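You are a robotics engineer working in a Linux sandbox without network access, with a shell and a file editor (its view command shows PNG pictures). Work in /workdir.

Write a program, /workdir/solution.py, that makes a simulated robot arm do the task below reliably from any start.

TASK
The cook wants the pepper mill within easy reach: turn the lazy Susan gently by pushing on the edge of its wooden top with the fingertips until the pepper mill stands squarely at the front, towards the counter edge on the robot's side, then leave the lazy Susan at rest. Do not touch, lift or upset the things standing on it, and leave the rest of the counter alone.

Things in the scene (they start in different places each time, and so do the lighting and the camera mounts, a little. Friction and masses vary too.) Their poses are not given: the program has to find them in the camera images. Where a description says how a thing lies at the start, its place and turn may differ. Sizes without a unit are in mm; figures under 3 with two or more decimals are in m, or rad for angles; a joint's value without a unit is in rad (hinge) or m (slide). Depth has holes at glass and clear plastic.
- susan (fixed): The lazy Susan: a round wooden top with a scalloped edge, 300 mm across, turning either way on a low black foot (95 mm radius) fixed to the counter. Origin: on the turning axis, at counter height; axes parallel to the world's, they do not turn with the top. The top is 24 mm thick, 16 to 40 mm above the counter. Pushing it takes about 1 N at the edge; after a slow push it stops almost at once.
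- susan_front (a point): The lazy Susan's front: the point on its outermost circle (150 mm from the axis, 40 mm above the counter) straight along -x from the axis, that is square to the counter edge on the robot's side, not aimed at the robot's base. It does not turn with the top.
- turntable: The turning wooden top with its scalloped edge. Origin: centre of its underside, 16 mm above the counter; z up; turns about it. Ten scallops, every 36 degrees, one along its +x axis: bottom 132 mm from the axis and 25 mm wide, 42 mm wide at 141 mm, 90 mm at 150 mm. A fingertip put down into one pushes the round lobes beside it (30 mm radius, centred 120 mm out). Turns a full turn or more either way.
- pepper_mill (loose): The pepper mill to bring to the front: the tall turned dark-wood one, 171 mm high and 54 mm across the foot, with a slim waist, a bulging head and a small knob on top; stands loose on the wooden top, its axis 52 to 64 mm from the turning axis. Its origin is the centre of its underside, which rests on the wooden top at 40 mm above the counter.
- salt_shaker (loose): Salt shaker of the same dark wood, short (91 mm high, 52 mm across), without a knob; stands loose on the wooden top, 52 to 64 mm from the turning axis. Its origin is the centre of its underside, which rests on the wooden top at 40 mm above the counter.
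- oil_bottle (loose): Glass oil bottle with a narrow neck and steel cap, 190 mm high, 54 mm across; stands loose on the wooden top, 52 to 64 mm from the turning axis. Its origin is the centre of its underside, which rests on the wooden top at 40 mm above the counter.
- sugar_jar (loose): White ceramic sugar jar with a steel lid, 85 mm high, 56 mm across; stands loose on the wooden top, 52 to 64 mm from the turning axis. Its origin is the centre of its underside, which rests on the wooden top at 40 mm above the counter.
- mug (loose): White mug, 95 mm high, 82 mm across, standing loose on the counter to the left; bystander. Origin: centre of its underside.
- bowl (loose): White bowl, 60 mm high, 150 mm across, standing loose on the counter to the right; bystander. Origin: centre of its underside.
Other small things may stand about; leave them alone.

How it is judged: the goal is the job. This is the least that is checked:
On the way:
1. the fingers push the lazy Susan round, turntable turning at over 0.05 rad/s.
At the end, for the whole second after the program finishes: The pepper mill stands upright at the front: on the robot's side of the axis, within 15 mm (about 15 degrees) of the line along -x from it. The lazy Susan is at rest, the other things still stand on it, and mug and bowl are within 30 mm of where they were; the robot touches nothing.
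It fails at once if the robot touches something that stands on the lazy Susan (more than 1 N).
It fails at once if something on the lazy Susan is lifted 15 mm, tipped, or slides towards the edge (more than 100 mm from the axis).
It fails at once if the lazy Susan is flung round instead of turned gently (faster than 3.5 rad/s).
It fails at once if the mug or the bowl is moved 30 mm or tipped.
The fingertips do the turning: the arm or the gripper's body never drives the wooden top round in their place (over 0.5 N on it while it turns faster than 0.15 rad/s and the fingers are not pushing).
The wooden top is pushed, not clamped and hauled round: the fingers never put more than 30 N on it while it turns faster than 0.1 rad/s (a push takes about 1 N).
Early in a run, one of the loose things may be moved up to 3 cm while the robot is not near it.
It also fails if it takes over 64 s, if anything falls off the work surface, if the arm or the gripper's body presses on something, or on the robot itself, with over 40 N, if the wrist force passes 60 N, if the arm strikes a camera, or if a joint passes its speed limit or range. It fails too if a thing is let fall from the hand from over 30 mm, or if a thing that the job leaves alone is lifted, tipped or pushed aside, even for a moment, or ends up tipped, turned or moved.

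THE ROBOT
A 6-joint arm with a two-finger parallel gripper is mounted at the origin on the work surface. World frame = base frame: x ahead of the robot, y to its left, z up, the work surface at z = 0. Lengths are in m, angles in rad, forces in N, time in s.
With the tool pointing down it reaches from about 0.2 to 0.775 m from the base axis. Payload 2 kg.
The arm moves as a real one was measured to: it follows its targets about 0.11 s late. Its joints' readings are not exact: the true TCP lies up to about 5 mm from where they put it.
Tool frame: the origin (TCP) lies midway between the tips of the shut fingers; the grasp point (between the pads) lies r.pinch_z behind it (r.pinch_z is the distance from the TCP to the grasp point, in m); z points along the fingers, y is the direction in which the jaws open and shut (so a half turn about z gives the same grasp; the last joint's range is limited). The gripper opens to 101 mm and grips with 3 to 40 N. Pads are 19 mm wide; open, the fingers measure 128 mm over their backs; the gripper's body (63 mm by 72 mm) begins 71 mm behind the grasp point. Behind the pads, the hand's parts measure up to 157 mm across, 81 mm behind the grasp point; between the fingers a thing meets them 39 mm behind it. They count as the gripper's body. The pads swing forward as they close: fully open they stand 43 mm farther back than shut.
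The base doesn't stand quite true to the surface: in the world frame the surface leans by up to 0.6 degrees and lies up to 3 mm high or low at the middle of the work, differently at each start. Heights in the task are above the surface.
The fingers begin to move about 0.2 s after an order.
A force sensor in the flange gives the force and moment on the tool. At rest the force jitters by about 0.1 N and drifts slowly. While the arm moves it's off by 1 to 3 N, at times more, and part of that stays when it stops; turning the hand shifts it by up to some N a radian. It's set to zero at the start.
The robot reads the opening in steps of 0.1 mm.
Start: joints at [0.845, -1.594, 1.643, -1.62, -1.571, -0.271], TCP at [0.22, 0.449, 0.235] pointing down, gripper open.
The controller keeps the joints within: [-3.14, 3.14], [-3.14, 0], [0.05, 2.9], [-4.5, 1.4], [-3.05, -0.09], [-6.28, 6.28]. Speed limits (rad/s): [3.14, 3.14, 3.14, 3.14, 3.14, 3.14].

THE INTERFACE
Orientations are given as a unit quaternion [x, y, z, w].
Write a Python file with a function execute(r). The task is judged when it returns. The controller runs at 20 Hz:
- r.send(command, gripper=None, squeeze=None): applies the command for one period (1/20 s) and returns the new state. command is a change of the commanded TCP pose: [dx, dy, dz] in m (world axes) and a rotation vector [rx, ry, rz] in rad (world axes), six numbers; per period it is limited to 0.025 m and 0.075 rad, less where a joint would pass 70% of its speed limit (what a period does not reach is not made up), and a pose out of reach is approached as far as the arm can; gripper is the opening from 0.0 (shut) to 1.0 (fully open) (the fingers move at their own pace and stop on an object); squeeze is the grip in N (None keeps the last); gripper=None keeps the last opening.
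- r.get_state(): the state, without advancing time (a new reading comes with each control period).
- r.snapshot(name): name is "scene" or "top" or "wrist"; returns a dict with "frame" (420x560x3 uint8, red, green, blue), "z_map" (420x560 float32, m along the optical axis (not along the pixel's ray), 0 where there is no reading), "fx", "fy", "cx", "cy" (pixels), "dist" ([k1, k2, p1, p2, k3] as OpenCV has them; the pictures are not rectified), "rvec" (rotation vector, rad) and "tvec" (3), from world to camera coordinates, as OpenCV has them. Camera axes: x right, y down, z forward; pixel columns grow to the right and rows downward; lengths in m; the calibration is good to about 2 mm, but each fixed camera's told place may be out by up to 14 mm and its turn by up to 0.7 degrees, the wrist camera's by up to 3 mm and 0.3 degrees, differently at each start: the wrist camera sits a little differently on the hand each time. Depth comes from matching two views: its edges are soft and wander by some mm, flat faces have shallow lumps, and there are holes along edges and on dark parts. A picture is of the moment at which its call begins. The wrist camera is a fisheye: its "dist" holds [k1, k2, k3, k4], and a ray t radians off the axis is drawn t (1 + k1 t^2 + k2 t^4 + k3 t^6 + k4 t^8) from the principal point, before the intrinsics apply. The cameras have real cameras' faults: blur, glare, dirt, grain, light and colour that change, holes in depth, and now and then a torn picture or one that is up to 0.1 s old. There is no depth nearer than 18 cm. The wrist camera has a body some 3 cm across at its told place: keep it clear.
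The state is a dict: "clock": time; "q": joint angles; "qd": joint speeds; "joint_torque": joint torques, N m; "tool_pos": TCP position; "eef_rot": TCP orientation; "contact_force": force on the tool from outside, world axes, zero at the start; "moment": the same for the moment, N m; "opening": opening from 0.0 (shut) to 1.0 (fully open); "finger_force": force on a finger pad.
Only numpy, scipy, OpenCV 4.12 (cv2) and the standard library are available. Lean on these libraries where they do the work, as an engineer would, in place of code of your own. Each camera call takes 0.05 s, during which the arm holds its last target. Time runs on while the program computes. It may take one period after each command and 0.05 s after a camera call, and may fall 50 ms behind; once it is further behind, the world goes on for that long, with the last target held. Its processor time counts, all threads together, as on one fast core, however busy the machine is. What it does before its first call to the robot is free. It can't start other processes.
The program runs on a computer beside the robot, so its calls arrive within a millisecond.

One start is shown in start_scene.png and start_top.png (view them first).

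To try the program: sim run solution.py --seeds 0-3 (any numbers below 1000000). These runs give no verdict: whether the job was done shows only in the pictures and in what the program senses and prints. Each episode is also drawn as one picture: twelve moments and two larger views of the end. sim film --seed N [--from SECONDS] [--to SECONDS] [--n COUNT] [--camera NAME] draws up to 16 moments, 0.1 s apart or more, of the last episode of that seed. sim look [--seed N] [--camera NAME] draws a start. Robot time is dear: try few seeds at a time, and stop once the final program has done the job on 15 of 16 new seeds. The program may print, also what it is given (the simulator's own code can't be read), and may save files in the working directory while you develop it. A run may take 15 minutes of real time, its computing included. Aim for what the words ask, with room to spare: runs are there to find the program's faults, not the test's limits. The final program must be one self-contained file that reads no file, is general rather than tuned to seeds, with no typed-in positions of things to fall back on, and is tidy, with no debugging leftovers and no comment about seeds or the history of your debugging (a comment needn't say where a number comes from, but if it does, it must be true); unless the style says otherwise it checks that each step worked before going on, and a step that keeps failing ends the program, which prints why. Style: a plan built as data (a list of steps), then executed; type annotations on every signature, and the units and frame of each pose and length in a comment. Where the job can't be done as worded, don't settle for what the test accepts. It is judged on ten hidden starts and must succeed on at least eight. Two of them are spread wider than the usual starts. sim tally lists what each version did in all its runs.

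View /workdir/start_scene.png

View /workdir/start_top.png

```bash
cd /workdir; ls -la; sim --help; sim run --help; sim film --help; sim look --help; nproc; python3 -c "import cv2,scipy,matplotlib"
```

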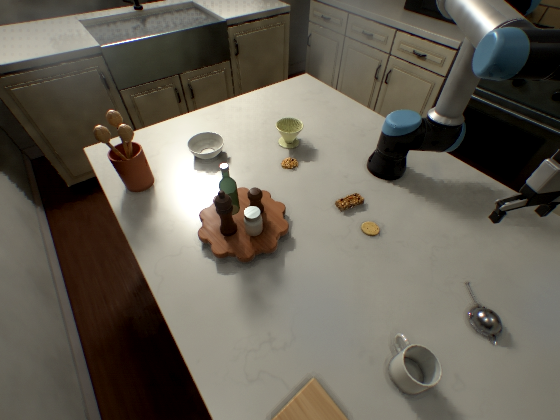

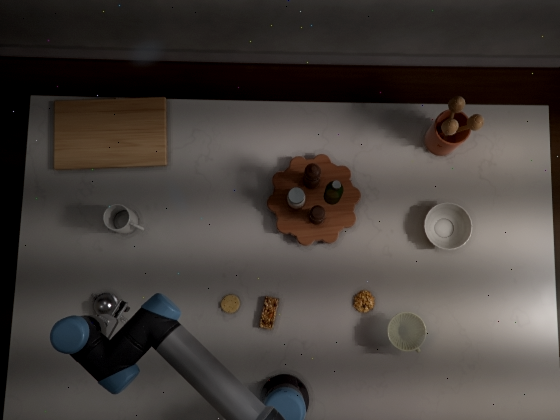

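```text
total 536
drwxr-xr-x  3 agent agent   4096 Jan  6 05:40 .
drwxr-xr-x 23 root  root    4096 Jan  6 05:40 ..
drwxr-xr-x  2 agent agent   4096 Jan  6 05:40 pics
-rw-r--r--  1 agent agent 296059 Jan  1  1970 start_scene.png
-rw-r--r--  1 agent agent 234270 Jan  1  1970 start_top.png
usage: sim [-h] {run,look,film,tally} ...

positional arguments:
  {run,look,film,tally}

options:
  -h, --help            show this help message and exit
usage: sim run [-h] [--seeds SEEDS] [--film] program

positional arguments:
  program

options:
  -h, --help     show this help message and exit
  --seeds SEEDS
  --film
usage: sim film [-h] [--seed SEED] [--from START] [--to STOP] [--n N]
                [--camera CAMERA]

options:
  -h, --help       show this help message and exit
  --seed SEED
  --from START
  --to STOP
  --n N
  --camera CAMERA
usage: sim look [-h] [--seed SEED] [--camera CAMERA]

options:
  -h, --help       show this help message and exit
  --seed SEED
  --camera CAMERA
4
Traceback (most recent call last):
  File "<string>", line 1, in <module>
    import cv2,scipy,matplotlib
ModuleNotFoundError: No module named 'matplotlib'
```

```bash
cd /workdir; ls -la . pics; sim tally; mkdir -p data; cat > probe.py <<'E'
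import numpy as np, pickle, time
def execute(r):
    d={'state':r.get_state(),'pinch':r.pinch_z}
    for n in ['scene','top','wrist']:
        d[n]=[r.snapshot(n) for _ in range(4)]
    print(d['state'],r.pinch_z,[a for a in dir(r) if not a.startswith('_')])
    for n in ['scene','top','wrist']:
        print(n,{k:v for k,v in d[n][0].items() if k not in('frame','z_map')})
    name='data/p_%d.pkl'%int(abs(d['top'][0]['tvec'][0])*1e6)
    print(name)
    pickle.dump(d,open(name,'wb'))
E
sim run probe.py --seeds 0-3; ls data pics
```

```text
.:
total 536
drwxr-xr-x  3 agent agent   4096 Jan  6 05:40 .
drwxr-xr-x 23 root  root    4096 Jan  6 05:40 ..
drwxr-xr-x  2 agent agent   4096 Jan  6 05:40 pics
-rw-r--r--  1 agent agent 296059 Jan  1  1970 start_scene.png
-rw-r--r--  1 agent agent 234270 Jan  1  1970 start_top.png

pics:
total 8
drwxr-xr-x 2 agent agent 4096 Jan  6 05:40 .
drwxr-xr-x 3 agent agent 4096 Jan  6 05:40 ..
no runs yet
seed 0: ran (1.9 s)
  peaks (forces smoothed over 0.04 s; joint_speed as a share of its limit): {'wrist_N': 0.02, 'joint_speed': 0.0}
  printed:
    {'clock': 0.0, 'q': array([ 0.844692, -1.593912,  1.643424, -1.6203  , -1.5708  , -0.271332]), 'qd': array([ 0.00149495, -0.00106116, -0.00366251, -0.0007692 , -0.00354374,
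            0.00016142]), 'joint_torque': array([ 1.94518587e-02, -2.13634287e+01, -2.25104273e+01, -2.45933112e+00,
           -1.81169825e-02,  2.08053472e-02]), 'tool_pos': array([0.21962622, 0.44916442, 0.23498785]), 'eef_rot': array([ 8.48309434e-01,  5.29500806e-01, -3.47414589e-06,  2.93892797e-06]), 'contact_force': array([0., 0., 0.]), 'moment': array([-5.11991559e-05, -7.20388480e-04,  4.35770483e-04]), 'finger_force': 0.0, 'opening': 1.0} 0.015 ['Unreachable', 'get_state', 'pinch_z', 'send', 'snapshot']
    scene {'fx': 287.7, 'fy': 287.7, 'cx': 279.5, 'cy': 209.5, 'dist': array([-0.0076,  0.0103,  0.    ,  0.    ,  0.    ]), 'rvec': array([ 0.89567126,  2.63548277, -0.8782147 ]), 'tvec': array([ 0.41559505, -0.21184334,  1.18296094])}
    top {'fx': 579.4250000000001, 'fy': 579.4250000000001, 'cx': 294.9875, 'cy': 224.90000000000003, 'dist': array([0.0486, 0.    , 0.    , 0.    , 0.    ]), 'rvec': array([ 2.13663806, -2.16544885,  0.13657981]), 'tvec': array([-0.01713895,  0.54513295,  1.78668001])}
    wrist {'fx': 232.00187499999998, 'fy': 232.29062500000003, 'cx': 276.4025, 'cy': 208.84375, 'dist': array([-1.84e-02, -1.22e-03, -1.33e-03,  4.00e-05]), 'rvec': array([-2.66106559,  0.61522128,  0.13030053]), 'tvec': array([-0.02306511,  0.37511121,  0.6131469 ])}
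    data/p_17138.pkl
seed 1: ran (1.9 s)
  peaks (forces smoothed over 0.04 s; joint_speed as a share of its limit): {'wrist_N': 0.02, 'joint_speed': 0.0}
  printed:
    {'clock': 0.0, 'q': array([ 0.844704, -1.593888,  1.6434  , -1.620312, -1.5708  , -0.271296]), 'qd': array([-6.21055561e-04,  6.30605193e-04, -2.83315679e-03, -1.58828341e-05,
            3.38859856e-03,  2.27984599e-03]), 'joint_torque': array([ -0.17048725, -21.01365549, -22.50915938,  -2.46833593,
             0.0362938 ,   0.04842501]), 'tool_pos': array([0.21963026, 0.44917767, 0.23498929]), 'eef_rot': array([8.48315788e-01, 5.29490626e-01, 2.28101165e-06, 1.24225751e-06]), 'contact_force': array([0., 0., 0.]), 'moment': array([0.00834971, 0.00556615, 0.00314626]), 'finger_force': 0.0, 'opening': 1.0} 0.015 ['Unreachable', 'get_state', 'pinch_z', 'send', 'snapshot']
    scene {'fx': 287.7, 'fy': 287.7, 'cx': 279.5, 'cy': 209.5, 'dist': array([-0.0076,  0.0103,  0.    ,  0.    ,  0.    ]), 'rvec': array([ 0.93902703,  2.60783397, -0.88496943]), 'tvec': array([ 0.40796683, -0.24408435,  1.14709102])}
    top {'fx': 579.4250000000001, 'fy': 579.4250000000001, 'cx': 294.9875, 'cy': 224.90000000000003, 'dist': array([0.0486, 0.    , 0.    , 0.    , 0.    ]), 'rvec': array([ 2.12840018, -2.17237781,  0.13053159]), 'tvec': array([0.01705873, 0.53066313, 1.80309774])}
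    wrist {'fx': 232.00187499999998, 'fy': 232.29062500000003, 'cx': 276.4025, 'cy': 208.84375, 'dist': array([-1.84e-02, -1.22e-03, -1.33e-03,  4.00e-05]), 'rvec': array([-2.6610657 ,  0.61522109,  0.13030035]), 'tvec': array([-0.02306348,  0.37511118,  0.61314787])}
    data/p_17058.pkl
seed 2: ran (1.9 s)
  peaks (forces smoothed over 0.04 s; joint_speed as a share of its limit): {'wrist_N': 0.02, 'joint_speed': 0.0}
  printed:
    {'clock': 0.0, 'q': array([ 0.844716, -1.593888,  1.643412, -1.6203  , -1.570812, -0.271284]), 'qd': array([-0.00061074, -0.00107027,  0.00175311,  0.00146985,  0.00204744,
           -0.00261494]), 'joint_torque': array([ 6.97812803e-02, -2.15747752e+01, -2.25056665e+01, -2.45630764e+00,
           -1.21438921e-02, -3.74012409e-02]), 'tool_pos': array([0.21962239, 0.44917149, 0.23498219]), 'eef_rot': array([ 8.48315788e-01,  5.29490626e-01, -7.53228383e-06,  1.03909426e-05]), 'contact_force': array([0., 0., 0.]), 'moment': array([-0.00012818,  0.00121303,  0.00091474]), 'finger_force': 0.0, 'opening': 1.0} 0.015 ['Unreachable', 'get_state', 'pinch_z', 'send', 'snapshot']
    scene {'fx': 287.7, 'fy': 287.7, 'cx': 279.5, 'cy': 209.5, 'dist': array([-0.0076,  0.0103,  0.    ,  0.    ,  0.    ]), 'rvec': array([ 0.92288261,  2.63191649, -0.91168274]), 'tvec': array([ 0.43163298, -0.23419511,  1.17258983])}
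    top {'fx': 579.4250000000001, 'fy': 579.4250000000001, 'cx': 294.9875, 'cy': 224.90000000000003, 'dist': array([0.0486, 0.    , 0.    , 0.    , 0.    ]), 'rvec': array([ 2.16636877, -2.13660289,  0.16108222]), 'tvec': array([-0.02780873,  0.5536354 ,  1.8077963 ])}
    wrist {'fx': 232.00187499999998, 'fy': 232.29062500000003, 'cx': 276.4025, 'cy': 208.84375, 'dist': array([-1.84e-02, -1.22e-03, -1.33e-03,  4.00e-05]), 'rvec': array([-2.66106556,  0.61522105,  0.13030043]), 'tvec': array([-0.02306398,  0.37510825,  0.61314965])}
    data/p_27808.pkl
seed 3: ran (1.9 s)
  peaks (forces smoothed over 0.04 s; joint_speed as a share of its limit): {'wrist_N': 0.02, 'joint_speed': 0.0}
  printed:
    {'clock': 0.0, 'q': array([ 0.844704, -1.5939  ,  1.6434  , -1.6203  , -1.570776, -0.271296]), 'qd': array([-0.00152184,  0.00176903,  0.00056082,  0.00144959, -0.00052689,
           -0.00184916]), 'joint_torque': array([ 2.53016923e-01, -2.17517863e+01, -2.25108950e+01, -2.39408548e+00,
            2.75096602e-02, -7.49768562e-03]), 'tool_pos': array([0.21962104, 0.44917935, 0.23499387]), 'eef_rot': array([ 8.48315788e-01,  5.29490626e-01, -1.11249602e-06, -1.02679165e-05]), 'contact_force': array([0., 0., 0.]), 'moment': array([-0.00657326,  0.00102955,  0.00501097]), 'finger_force': 0.0, 'opening': 1.0} 0.015 ['Unreachable', 'get_state', 'pinch_z', 'send', 'snapshot']
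    scene {'fx': 287.7, 'fy': 287.7, 'cx': 279.5, 'cy': 209.5, 'dist': array([-0.0076,  0.0103,  0.    ,  0.    ,  0.    ]), 'rvec': array([ 0.93137325,  2.63837961, -0.90549675]), 'tvec': array([ 0.43669122, -0.23593574,  1.16369661])}
    top {'fx': 579.4250000000001, 'fy': 579.4250000000001, 'cx': 294.9875, 'cy': 224.90000000000003, 'dist': array([0.0486, 0.    , 0.    , 0.    , 0.    ]), 'rvec': array([ 2.1806344 , -2.12989567,  0.13327651]), 'tvec': array([-0.02169063,  0.52091401,  1.81248656])}
    wrist {'fx': 232.00187499999998, 'fy': 232.29062500000003, 'cx': 276.4025, 'cy': 208.84375, 'dist': array([-1.84e-02, -1.22e-03, -1.33e-03,  4.00e-05]), 'rvec': array([-2.6610654 ,  0.61522134,  0.1303007 ]), 'tvec': array([-0.02306485,  0.37511074,  0.61314725])}
    data/p_21690.pkl
4 run
data:
p_17058.pkl
p_17138.pkl
p_21690.pkl
p_27808.pkl

pics:
```

```bash
cd /workdir; cat > v.py <<'E'
import pickle,glob,numpy as np,cv2
from scipy.spatial.transform import Rotation as R
def cloud(s):
    K=np.array([[s['fx'],0,s['cx']],[0,s['fy'],s['cy']],[0,0,1]])
    uv=np.dstack(np.meshgrid(np.arange(560.),np.arange(420.))).reshape(-1,1,2)
    n=(cv2.fisheye.undistortPoints(uv,K,s['dist']) if len(s['dist'])==4 else cv2.undistortPoints(uv,K,s['dist'])).reshape(420,560,2)
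    p=np.dstack([n,np.ones((420,560))])*s['z_map'][...,None]
    return (p-s['tvec'])@R.from_rotvec(s['rvec']).as_matrix()
def hm(s):
    P=cloud(s);im=cv2.applyColorMap(np.clip((P[...,2]+.02)/.22*255,0,255).astype('u1'),cv2.COLORMAP_TURBO);im[s['z_map']==0]=0;return im
if __name__=='__main__':
  rows=[]
  for f in sorted(glob.glob('data/p_*')):
    d=pickle.load(open(f,'rb'));row=[]
    for n,(a,b) in [('top',(110,220)),('scene',(130,160))]:
        s=d[n][0]
        print(n,-R.from_rotvec(s['rvec']).inv().apply(s['tvec']))
        row+=[cv2.resize(i[a:a+170,b:b+170],None,fx=2.3,fy=2.3,interpolation=0) for i in (s['frame'][...,::-1],hm(s))]
    rows.append(np.hstack(row))
    s=d['wrist'][0];Rt=R.from_quat(d['state']['eef_rot']);Rc=R.from_rotvec(s['rvec']).inv()
    print(Rt.inv().apply(-Rc.apply(s['tvec'])-d['state']['tool_pos']),(Rt.inv()*Rc).as_matrix().round(3))
  cv2.imwrite('a.png',np.vstack(rows))
  cv2.imwrite('b.png',np.vstack([np.hstack([d[n][0]['frame'][...,::-1],hm(d[n][0])]) for n in ['wrist','top']]))
E
python3 v.py; ls . pics
```

View /workdir/a.png

View /workdir/b.png

```text
top [ 0.29328439 -0.00670196  1.85660852]
scene [0.89401048 0.41989774 0.75250453]
[ 0.09176126  0.02275856 -0.17304789] [[ 0.    -0.914 -0.406]
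 [ 1.     0.     0.   ]
 [-0.    -0.406  0.914]]
top [ 0.30563402 -0.03156744  1.84262868]
scene [0.88166077 0.43407795 0.80699693]
[ 0.09177206  0.02275977 -0.17304951] [[ 0.    -0.914 -0.406]
 [ 1.     0.     0.   ]
 [-0.    -0.406  0.914]]
top [ 0.2899307  -0.01626244  1.86349273]
scene [0.89231954 0.43527845 0.78412576]
[ 0.09176437  0.02276516 -0.1730427 ] [[ 0.    -0.914 -0.406]
 [ 1.     0.     0.   ]
 [-0.    -0.406  0.914]]
top [ 0.29306901 -0.00755411  1.86801135]
scene [0.89688384 0.44574424 0.78296407]
[ 0.09176381  0.0227643  -0.17306002] [[ 0.    -0.914 -0.406]
 [ 1.     0.     0.   ]
 [-0.    -0.406  0.914]]
.:
a.png
b.png
data
pics
probe.py
start_scene.png
start_top.png
v.py

pics:
```

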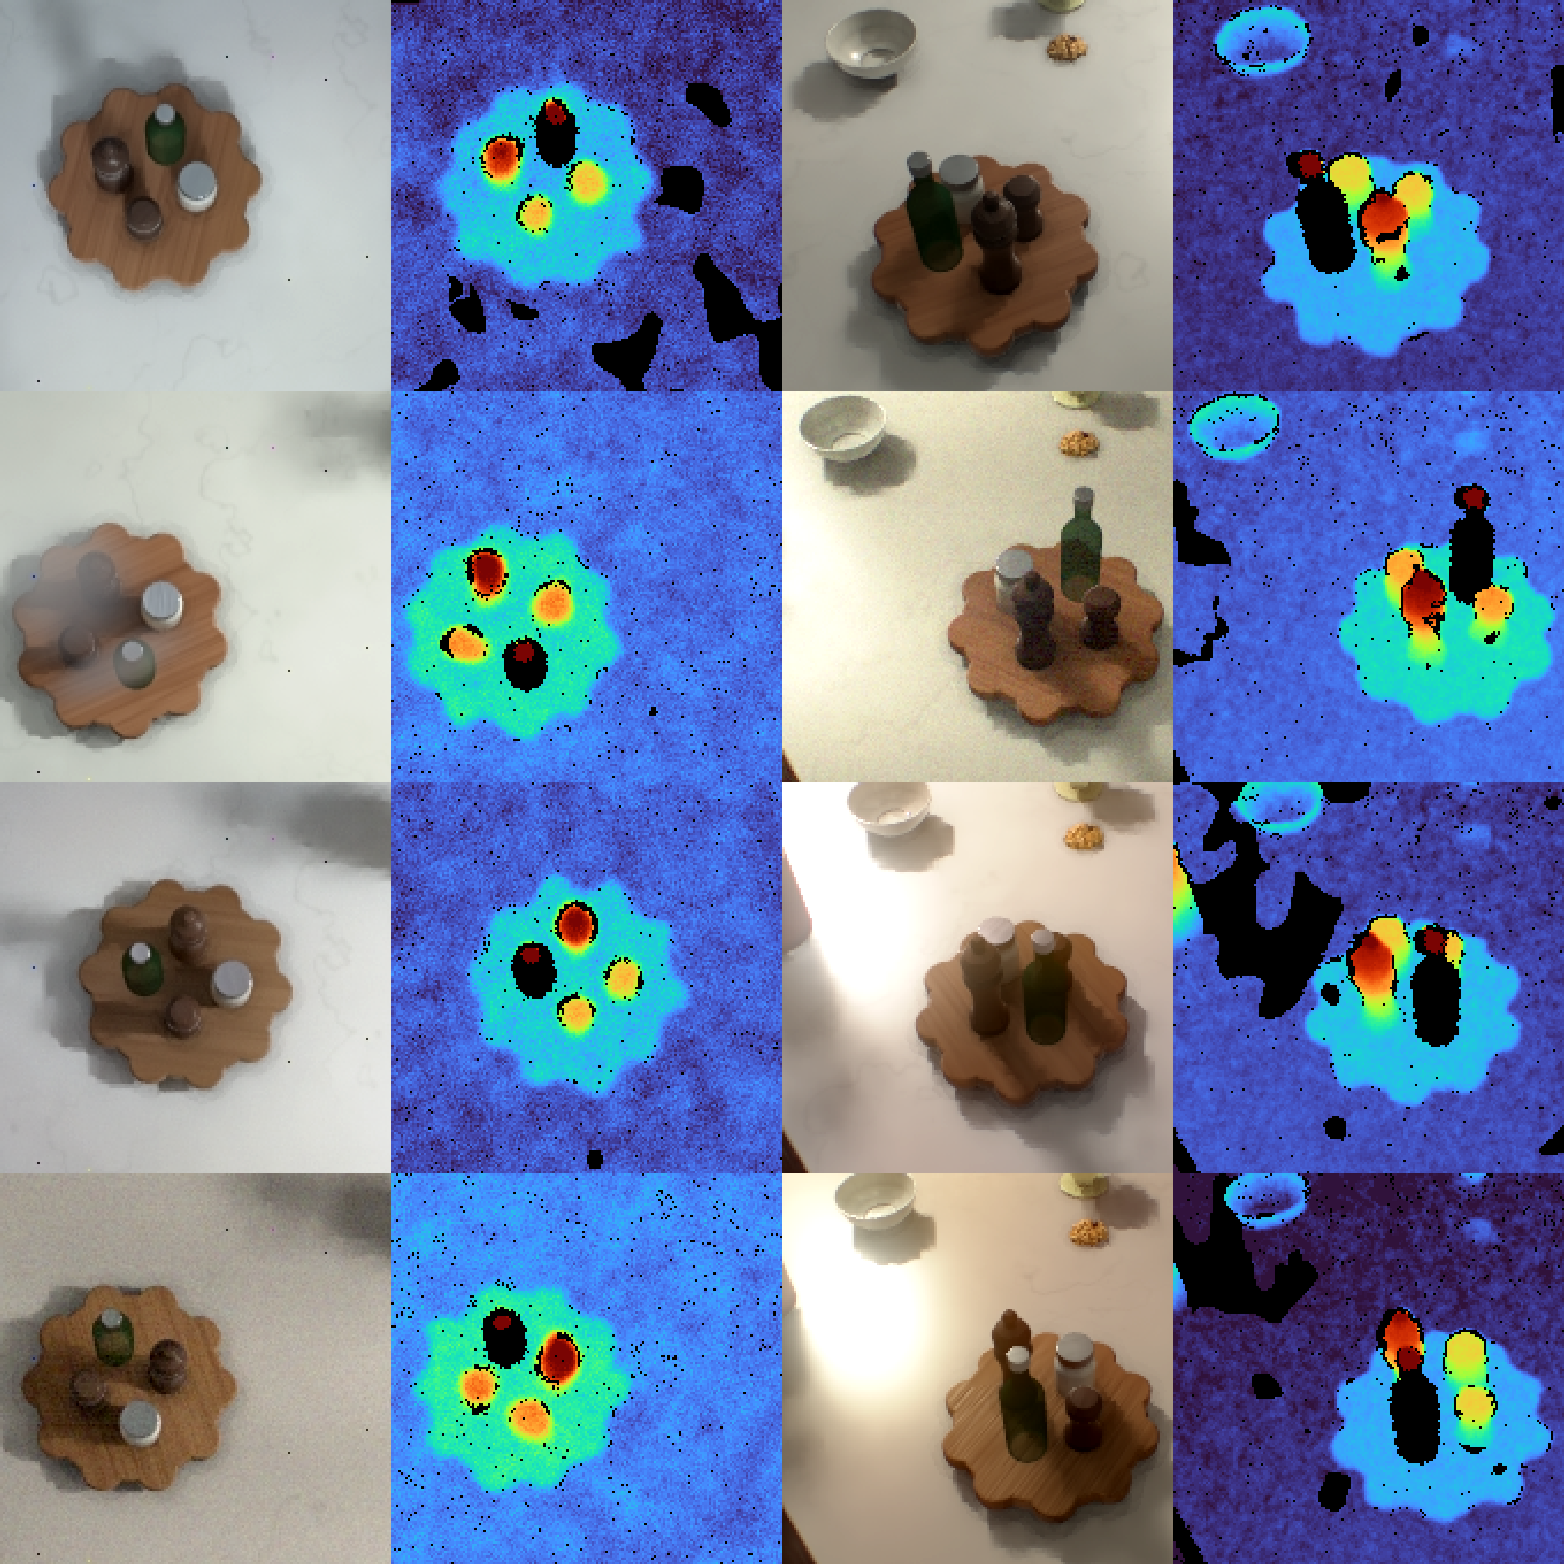

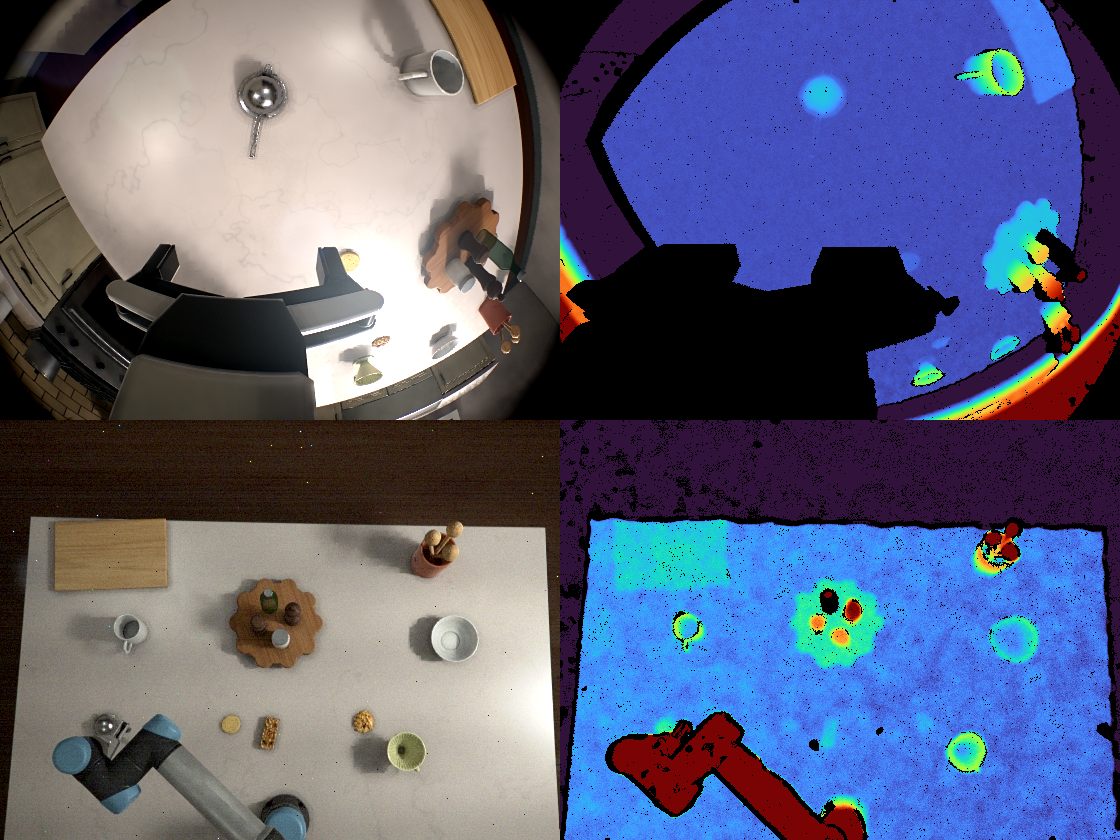

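```bash
cd /workdir; cat > lib.py <<'E'
from __future__ import annotations

from dataclasses import dataclass
from functools import lru_cache
from typing import Any, Callable, NamedTuple

import cv2
import numpy as np
from scipy.optimize import least_squares
from scipy.spatial import cKDTree
from scipy.spatial.transform import Rotation
from scipy.special import expit

PERIOD = 0.05
TOP_HEIGHT = 0.040

@lru_cache(maxsize=None)
def pixel_rays(shape, fx, fy, cx, cy, dist):
    matrix = np.array([[fx, 0, cx], [0, fy, cy], [0, 0, 1]])
    pixels = np.dstack(np.meshgrid(np.arange(shape[1]), np.arange(shape[0]))).reshape(-1, 1, 2).astype(float)
    undistort = cv2.fisheye.undistortPoints if len(dist) == 4 else cv2.undistortPoints
    flat = undistort(pixels, matrix, np.array(dist)).reshape(-1, 2)
    return np.column_stack([flat, np.ones(len(flat))])

def point_cloud(shot):
    rays = pixel_rays(shot["z_map"].shape, shot["fx"], shot["fy"], shot["cx"], shot["cy"], tuple(shot["dist"]))
    depth = shot["z_map"].ravel()
    valid = (depth > 0) & (np.abs(rays).max(axis=1) < 2.5)
    return (rays[valid] * depth[valid, None] - shot["tvec"]) @ Rotation.from_rotvec(shot["rvec"]).as_matrix()

def fit_counter(points):
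    sample = points[(np.abs(points[:, 2]) < 0.05)][::15]
    design = np.column_stack([sample[:, :2], np.ones(len(sample))])
    plane = np.array([0, 0, np.percentile(sample[:, 2], 40)])
    for band in (0.02, 0.012, 0.008, 0.006):
        near = np.abs(design @ plane - sample[:, 2]) < band
        plane = np.linalg.lstsq(design[near], sample[near, 2], rcond=None)[0]
    return plane

def level(points):
    p=fit_counter(points); q=points.copy(); q[:,2]-=points[:,:2]@p[:2]+p[2]; return q,p

def find_axis(points):
    cell=0.005
    edges=[np.arange(0.1,1.1,cell),np.arange(-0.7,0.7,cell)]
    def occ(m): return (np.histogram2d(points[m,0],points[m,1],edges)[0]>0).astype(np.float32)
    wood=occ(np.abs(points[:,2]-TOP_HEIGHT)<0.012)
    rr=np.hypot(*np.mgrid[-40:41,-40:41])*cell
    a=(rr>0.095)&(rr<0.135); b=(rr>0.155)&(rr<0.19)
    sc=cv2.filter2D(wood,-1,(a/a.sum()-b/b.sum()).astype(np.float32))
    i,j=np.unravel_index(sc.argmax(),sc.shape)
    return np.array([edges[0][i],edges[1][j]])+cell/2, sc.max()
E
python3 - <<'E'
from lib import *
import pickle,glob
for f in sorted(glob.glob('data/p_*')):
    d=pickle.load(open(f,'rb'))
    for n in ['top','scene','wrist']:
        q,p=level(point_cloud(d[n][0]));print(n,p.round(4),find_axis(q))
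E
cat lib.py > probe2.py; cat >> probe2.py <<'E'
import pickle
def execute(r):
    d={'top':[r.snapshot('top') for _ in range(3)],'scene':[r.snapshot('scene') for _ in range(3)]}
    c,_=find_axis(level(point_cloud(d['top'][0]))[0])
    def mv(p,dyaw,T):
        p0=r.get_state()['tool_pos'];n=int(T*20);s=np.diff((1-np.cos(np.linspace(0,np.pi,n+1)))/2)
        for k in s: r.send([*((p-p0)*k),0,0,dyaw*k],gripper=0.,squeeze=10)
        for i in range(10): st=r.send([0]*6)
        print(st['clock'],(st['tool_pos']-p).round(4),st['q'].round(2),st['contact_force'].round(1),st['opening'])
    mv(r.get_state()['tool_pos']+[0,0,.065],0,.8)
    mv(np.array([c[0]-.023,c[1]-.092,.30]),np.pi/2-1.116,2.8)
    d['w1']=[r.snapshot('wrist') for _ in range(3)]
    mv(np.array([c[0]+.023,c[1]+.092,.30]),np.pi,3.6)
    d['w2']=[r.snapshot('wrist') for _ in range(3)]
    d['s2']=[r.snapshot('scene')]
    pickle.dump(d,open('data/w_%d.pkl'%int(abs(d['top'][0]['tvec'][0])*1e6),'wb'))
E
sim run probe2.py --seeds 1-4
python3 - <<'E'
from v import *
rows=[]
for f in sorted(glob.glob('data/w_*')):
    d=pickle.load(open(f,'rb'))
    rows.append(np.hstack([cv2.resize(i[0:260,130:430],None,fx=1.4,fy=1.4) for n in ('w1','w2') for i in (d[n][0]['frame'][...,::-1],hm(d[n][0]))]))
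cv2.imwrite('a.png',np.vstack(rows))
E
```

View /workdir/a.png

```text
top [-0.0117  0.0105  0.0042] (array([0.6475, 0.0325]), np.float32(0.91649383))
scene [-0.006   0.0054 -0.0049] (array([0.6625, 0.0075]), np.float32(0.75213397))
wrist [-0.0156 -0.0071  0.0076] (array([0.6525, 0.0175]), np.float32(0.5922439))
top [-0.0024  0.0082  0.0137] (array([0.5875, 0.0475]), np.float32(0.9104385))
scene [-0.008   0.0139  0.0124] (array([0.5675, 0.0475]), np.float32(0.77482724))
wrist [-0.0103  0.0007  0.0057] (array([0.5775, 0.0475]), np.float32(0.6541812))
top [ 0.0095 -0.004  -0.0025] (array([ 0.6125, -0.0225]), np.float32(0.9138987))
scene [ 0.0125 -0.0014 -0.0105] (array([ 0.6125, -0.0075]), np.float32(0.6871977))
wrist [ 0.0015 -0.0033 -0.0038] (array([ 0.6125, -0.0025]), np.float32(0.65951604))
top [0.0075 0.0092 0.0132] (array([0.6275, 0.0425]), np.float32(0.8979239))
scene [ 0.0018  0.0178 -0.0117] (array([0.6075, 0.0475]), np.float32(0.7823534))
wrist [-0.0015 -0.     -0.0008] (array([0.6075, 0.0375]), np.float32(0.63489074))
seed 1: ran (10.65 s)
  peaks (forces smoothed over 0.04 s; joint_speed as a share of its limit): {'wrist_N': 0.47, 'joint_speed': 0.39}
  printed:
    1.6 [-0.  0. -0.] [ 0.84 -1.59  1.47 -1.45 -1.57 -0.27] [0.2 0.6 0.4] -0.0
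    4.9 [-0. -0. -0.] [-0.32 -1.27  1.1  -1.4  -1.57 -1.89] [ 1.6  2.4 -0.1] -0.0
    9.15 [-0. -0. -0.] [-0.02 -1.12  0.89 -1.34 -1.57 -4.73] [-9.   7.9  0.1] -0.0
seed 2: ran (10.65 s)
  peaks (forces smoothed over 0.04 s; joint_speed as a share of its limit): {'wrist_N': 0.46, 'joint_speed': 0.39}
  printed:
    1.6 [-0.  0. -0.] [ 0.84 -1.59  1.47 -1.45 -1.57 -0.27] [0.3 0.  0.2] -0.0
    4.9 [ 0. -0.  0.] [-0.3  -1.32  1.17 -1.42 -1.57 -1.88] [0.4 1.6 0.6] -0.0
    9.15 [-0.  0. -0.] [ 0.   -1.17  0.96 -1.37 -1.57 -4.71] [-3.6 -0.3 -0.5] -0.0
seed 3: ran (10.65 s)
  peaks (forces smoothed over 0.04 s; joint_speed as a share of its limit): {'wrist_N': 0.48, 'joint_speed': 0.39}
  printed:
    1.6 [-0. -0. -0.] [ 0.84 -1.59  1.47 -1.45 -1.57 -0.27] [-0.3 -0.7 -1.3] -0.0
    4.9 [0. 0. 0.] [-0.42 -1.34  1.19 -1.43 -1.57 -1.99] [-1.8  0.2 -0.3] -0.0
    9.15 [ 0.  0. -0.] [-0.1  -1.24  1.06 -1.39 -1.57 -4.81] [-2.2 -3.1 -1. ] -0.0
seed 4: ran (10.65 s)
  peaks (forces smoothed over 0.04 s; joint_speed as a share of its limit): {'wrist_N': 0.46, 'joint_speed': 0.39}
  printed:
    1.6 [-0.  0. -0.] [ 0.84 -1.59  1.47 -1.45 -1.57 -0.27] [0.9 0.6 0.2] -0.0
    4.9 [-0. -0.  0.] [-0.2  -1.47  1.34 -1.45 -1.57 -1.77] [ 2.2 -0.5 -0.3] -0.0
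    9.15 [-0. -0. -0.] [ 0.12 -1.26  1.09 -1.4  -1.57 -4.59] [ 6.4  5.7 -0.1] -0.0
seed 1 drawn, picture: /workdir/pics/film_8_1.png
seed 2 drawn, picture: /workdir/pics/film_8_2.png
seed 3 drawn, picture: /workdir/pics/film_8_3.png
seed 4 drawn, picture: /workdir/pics/film_8_4.png
4 run
```

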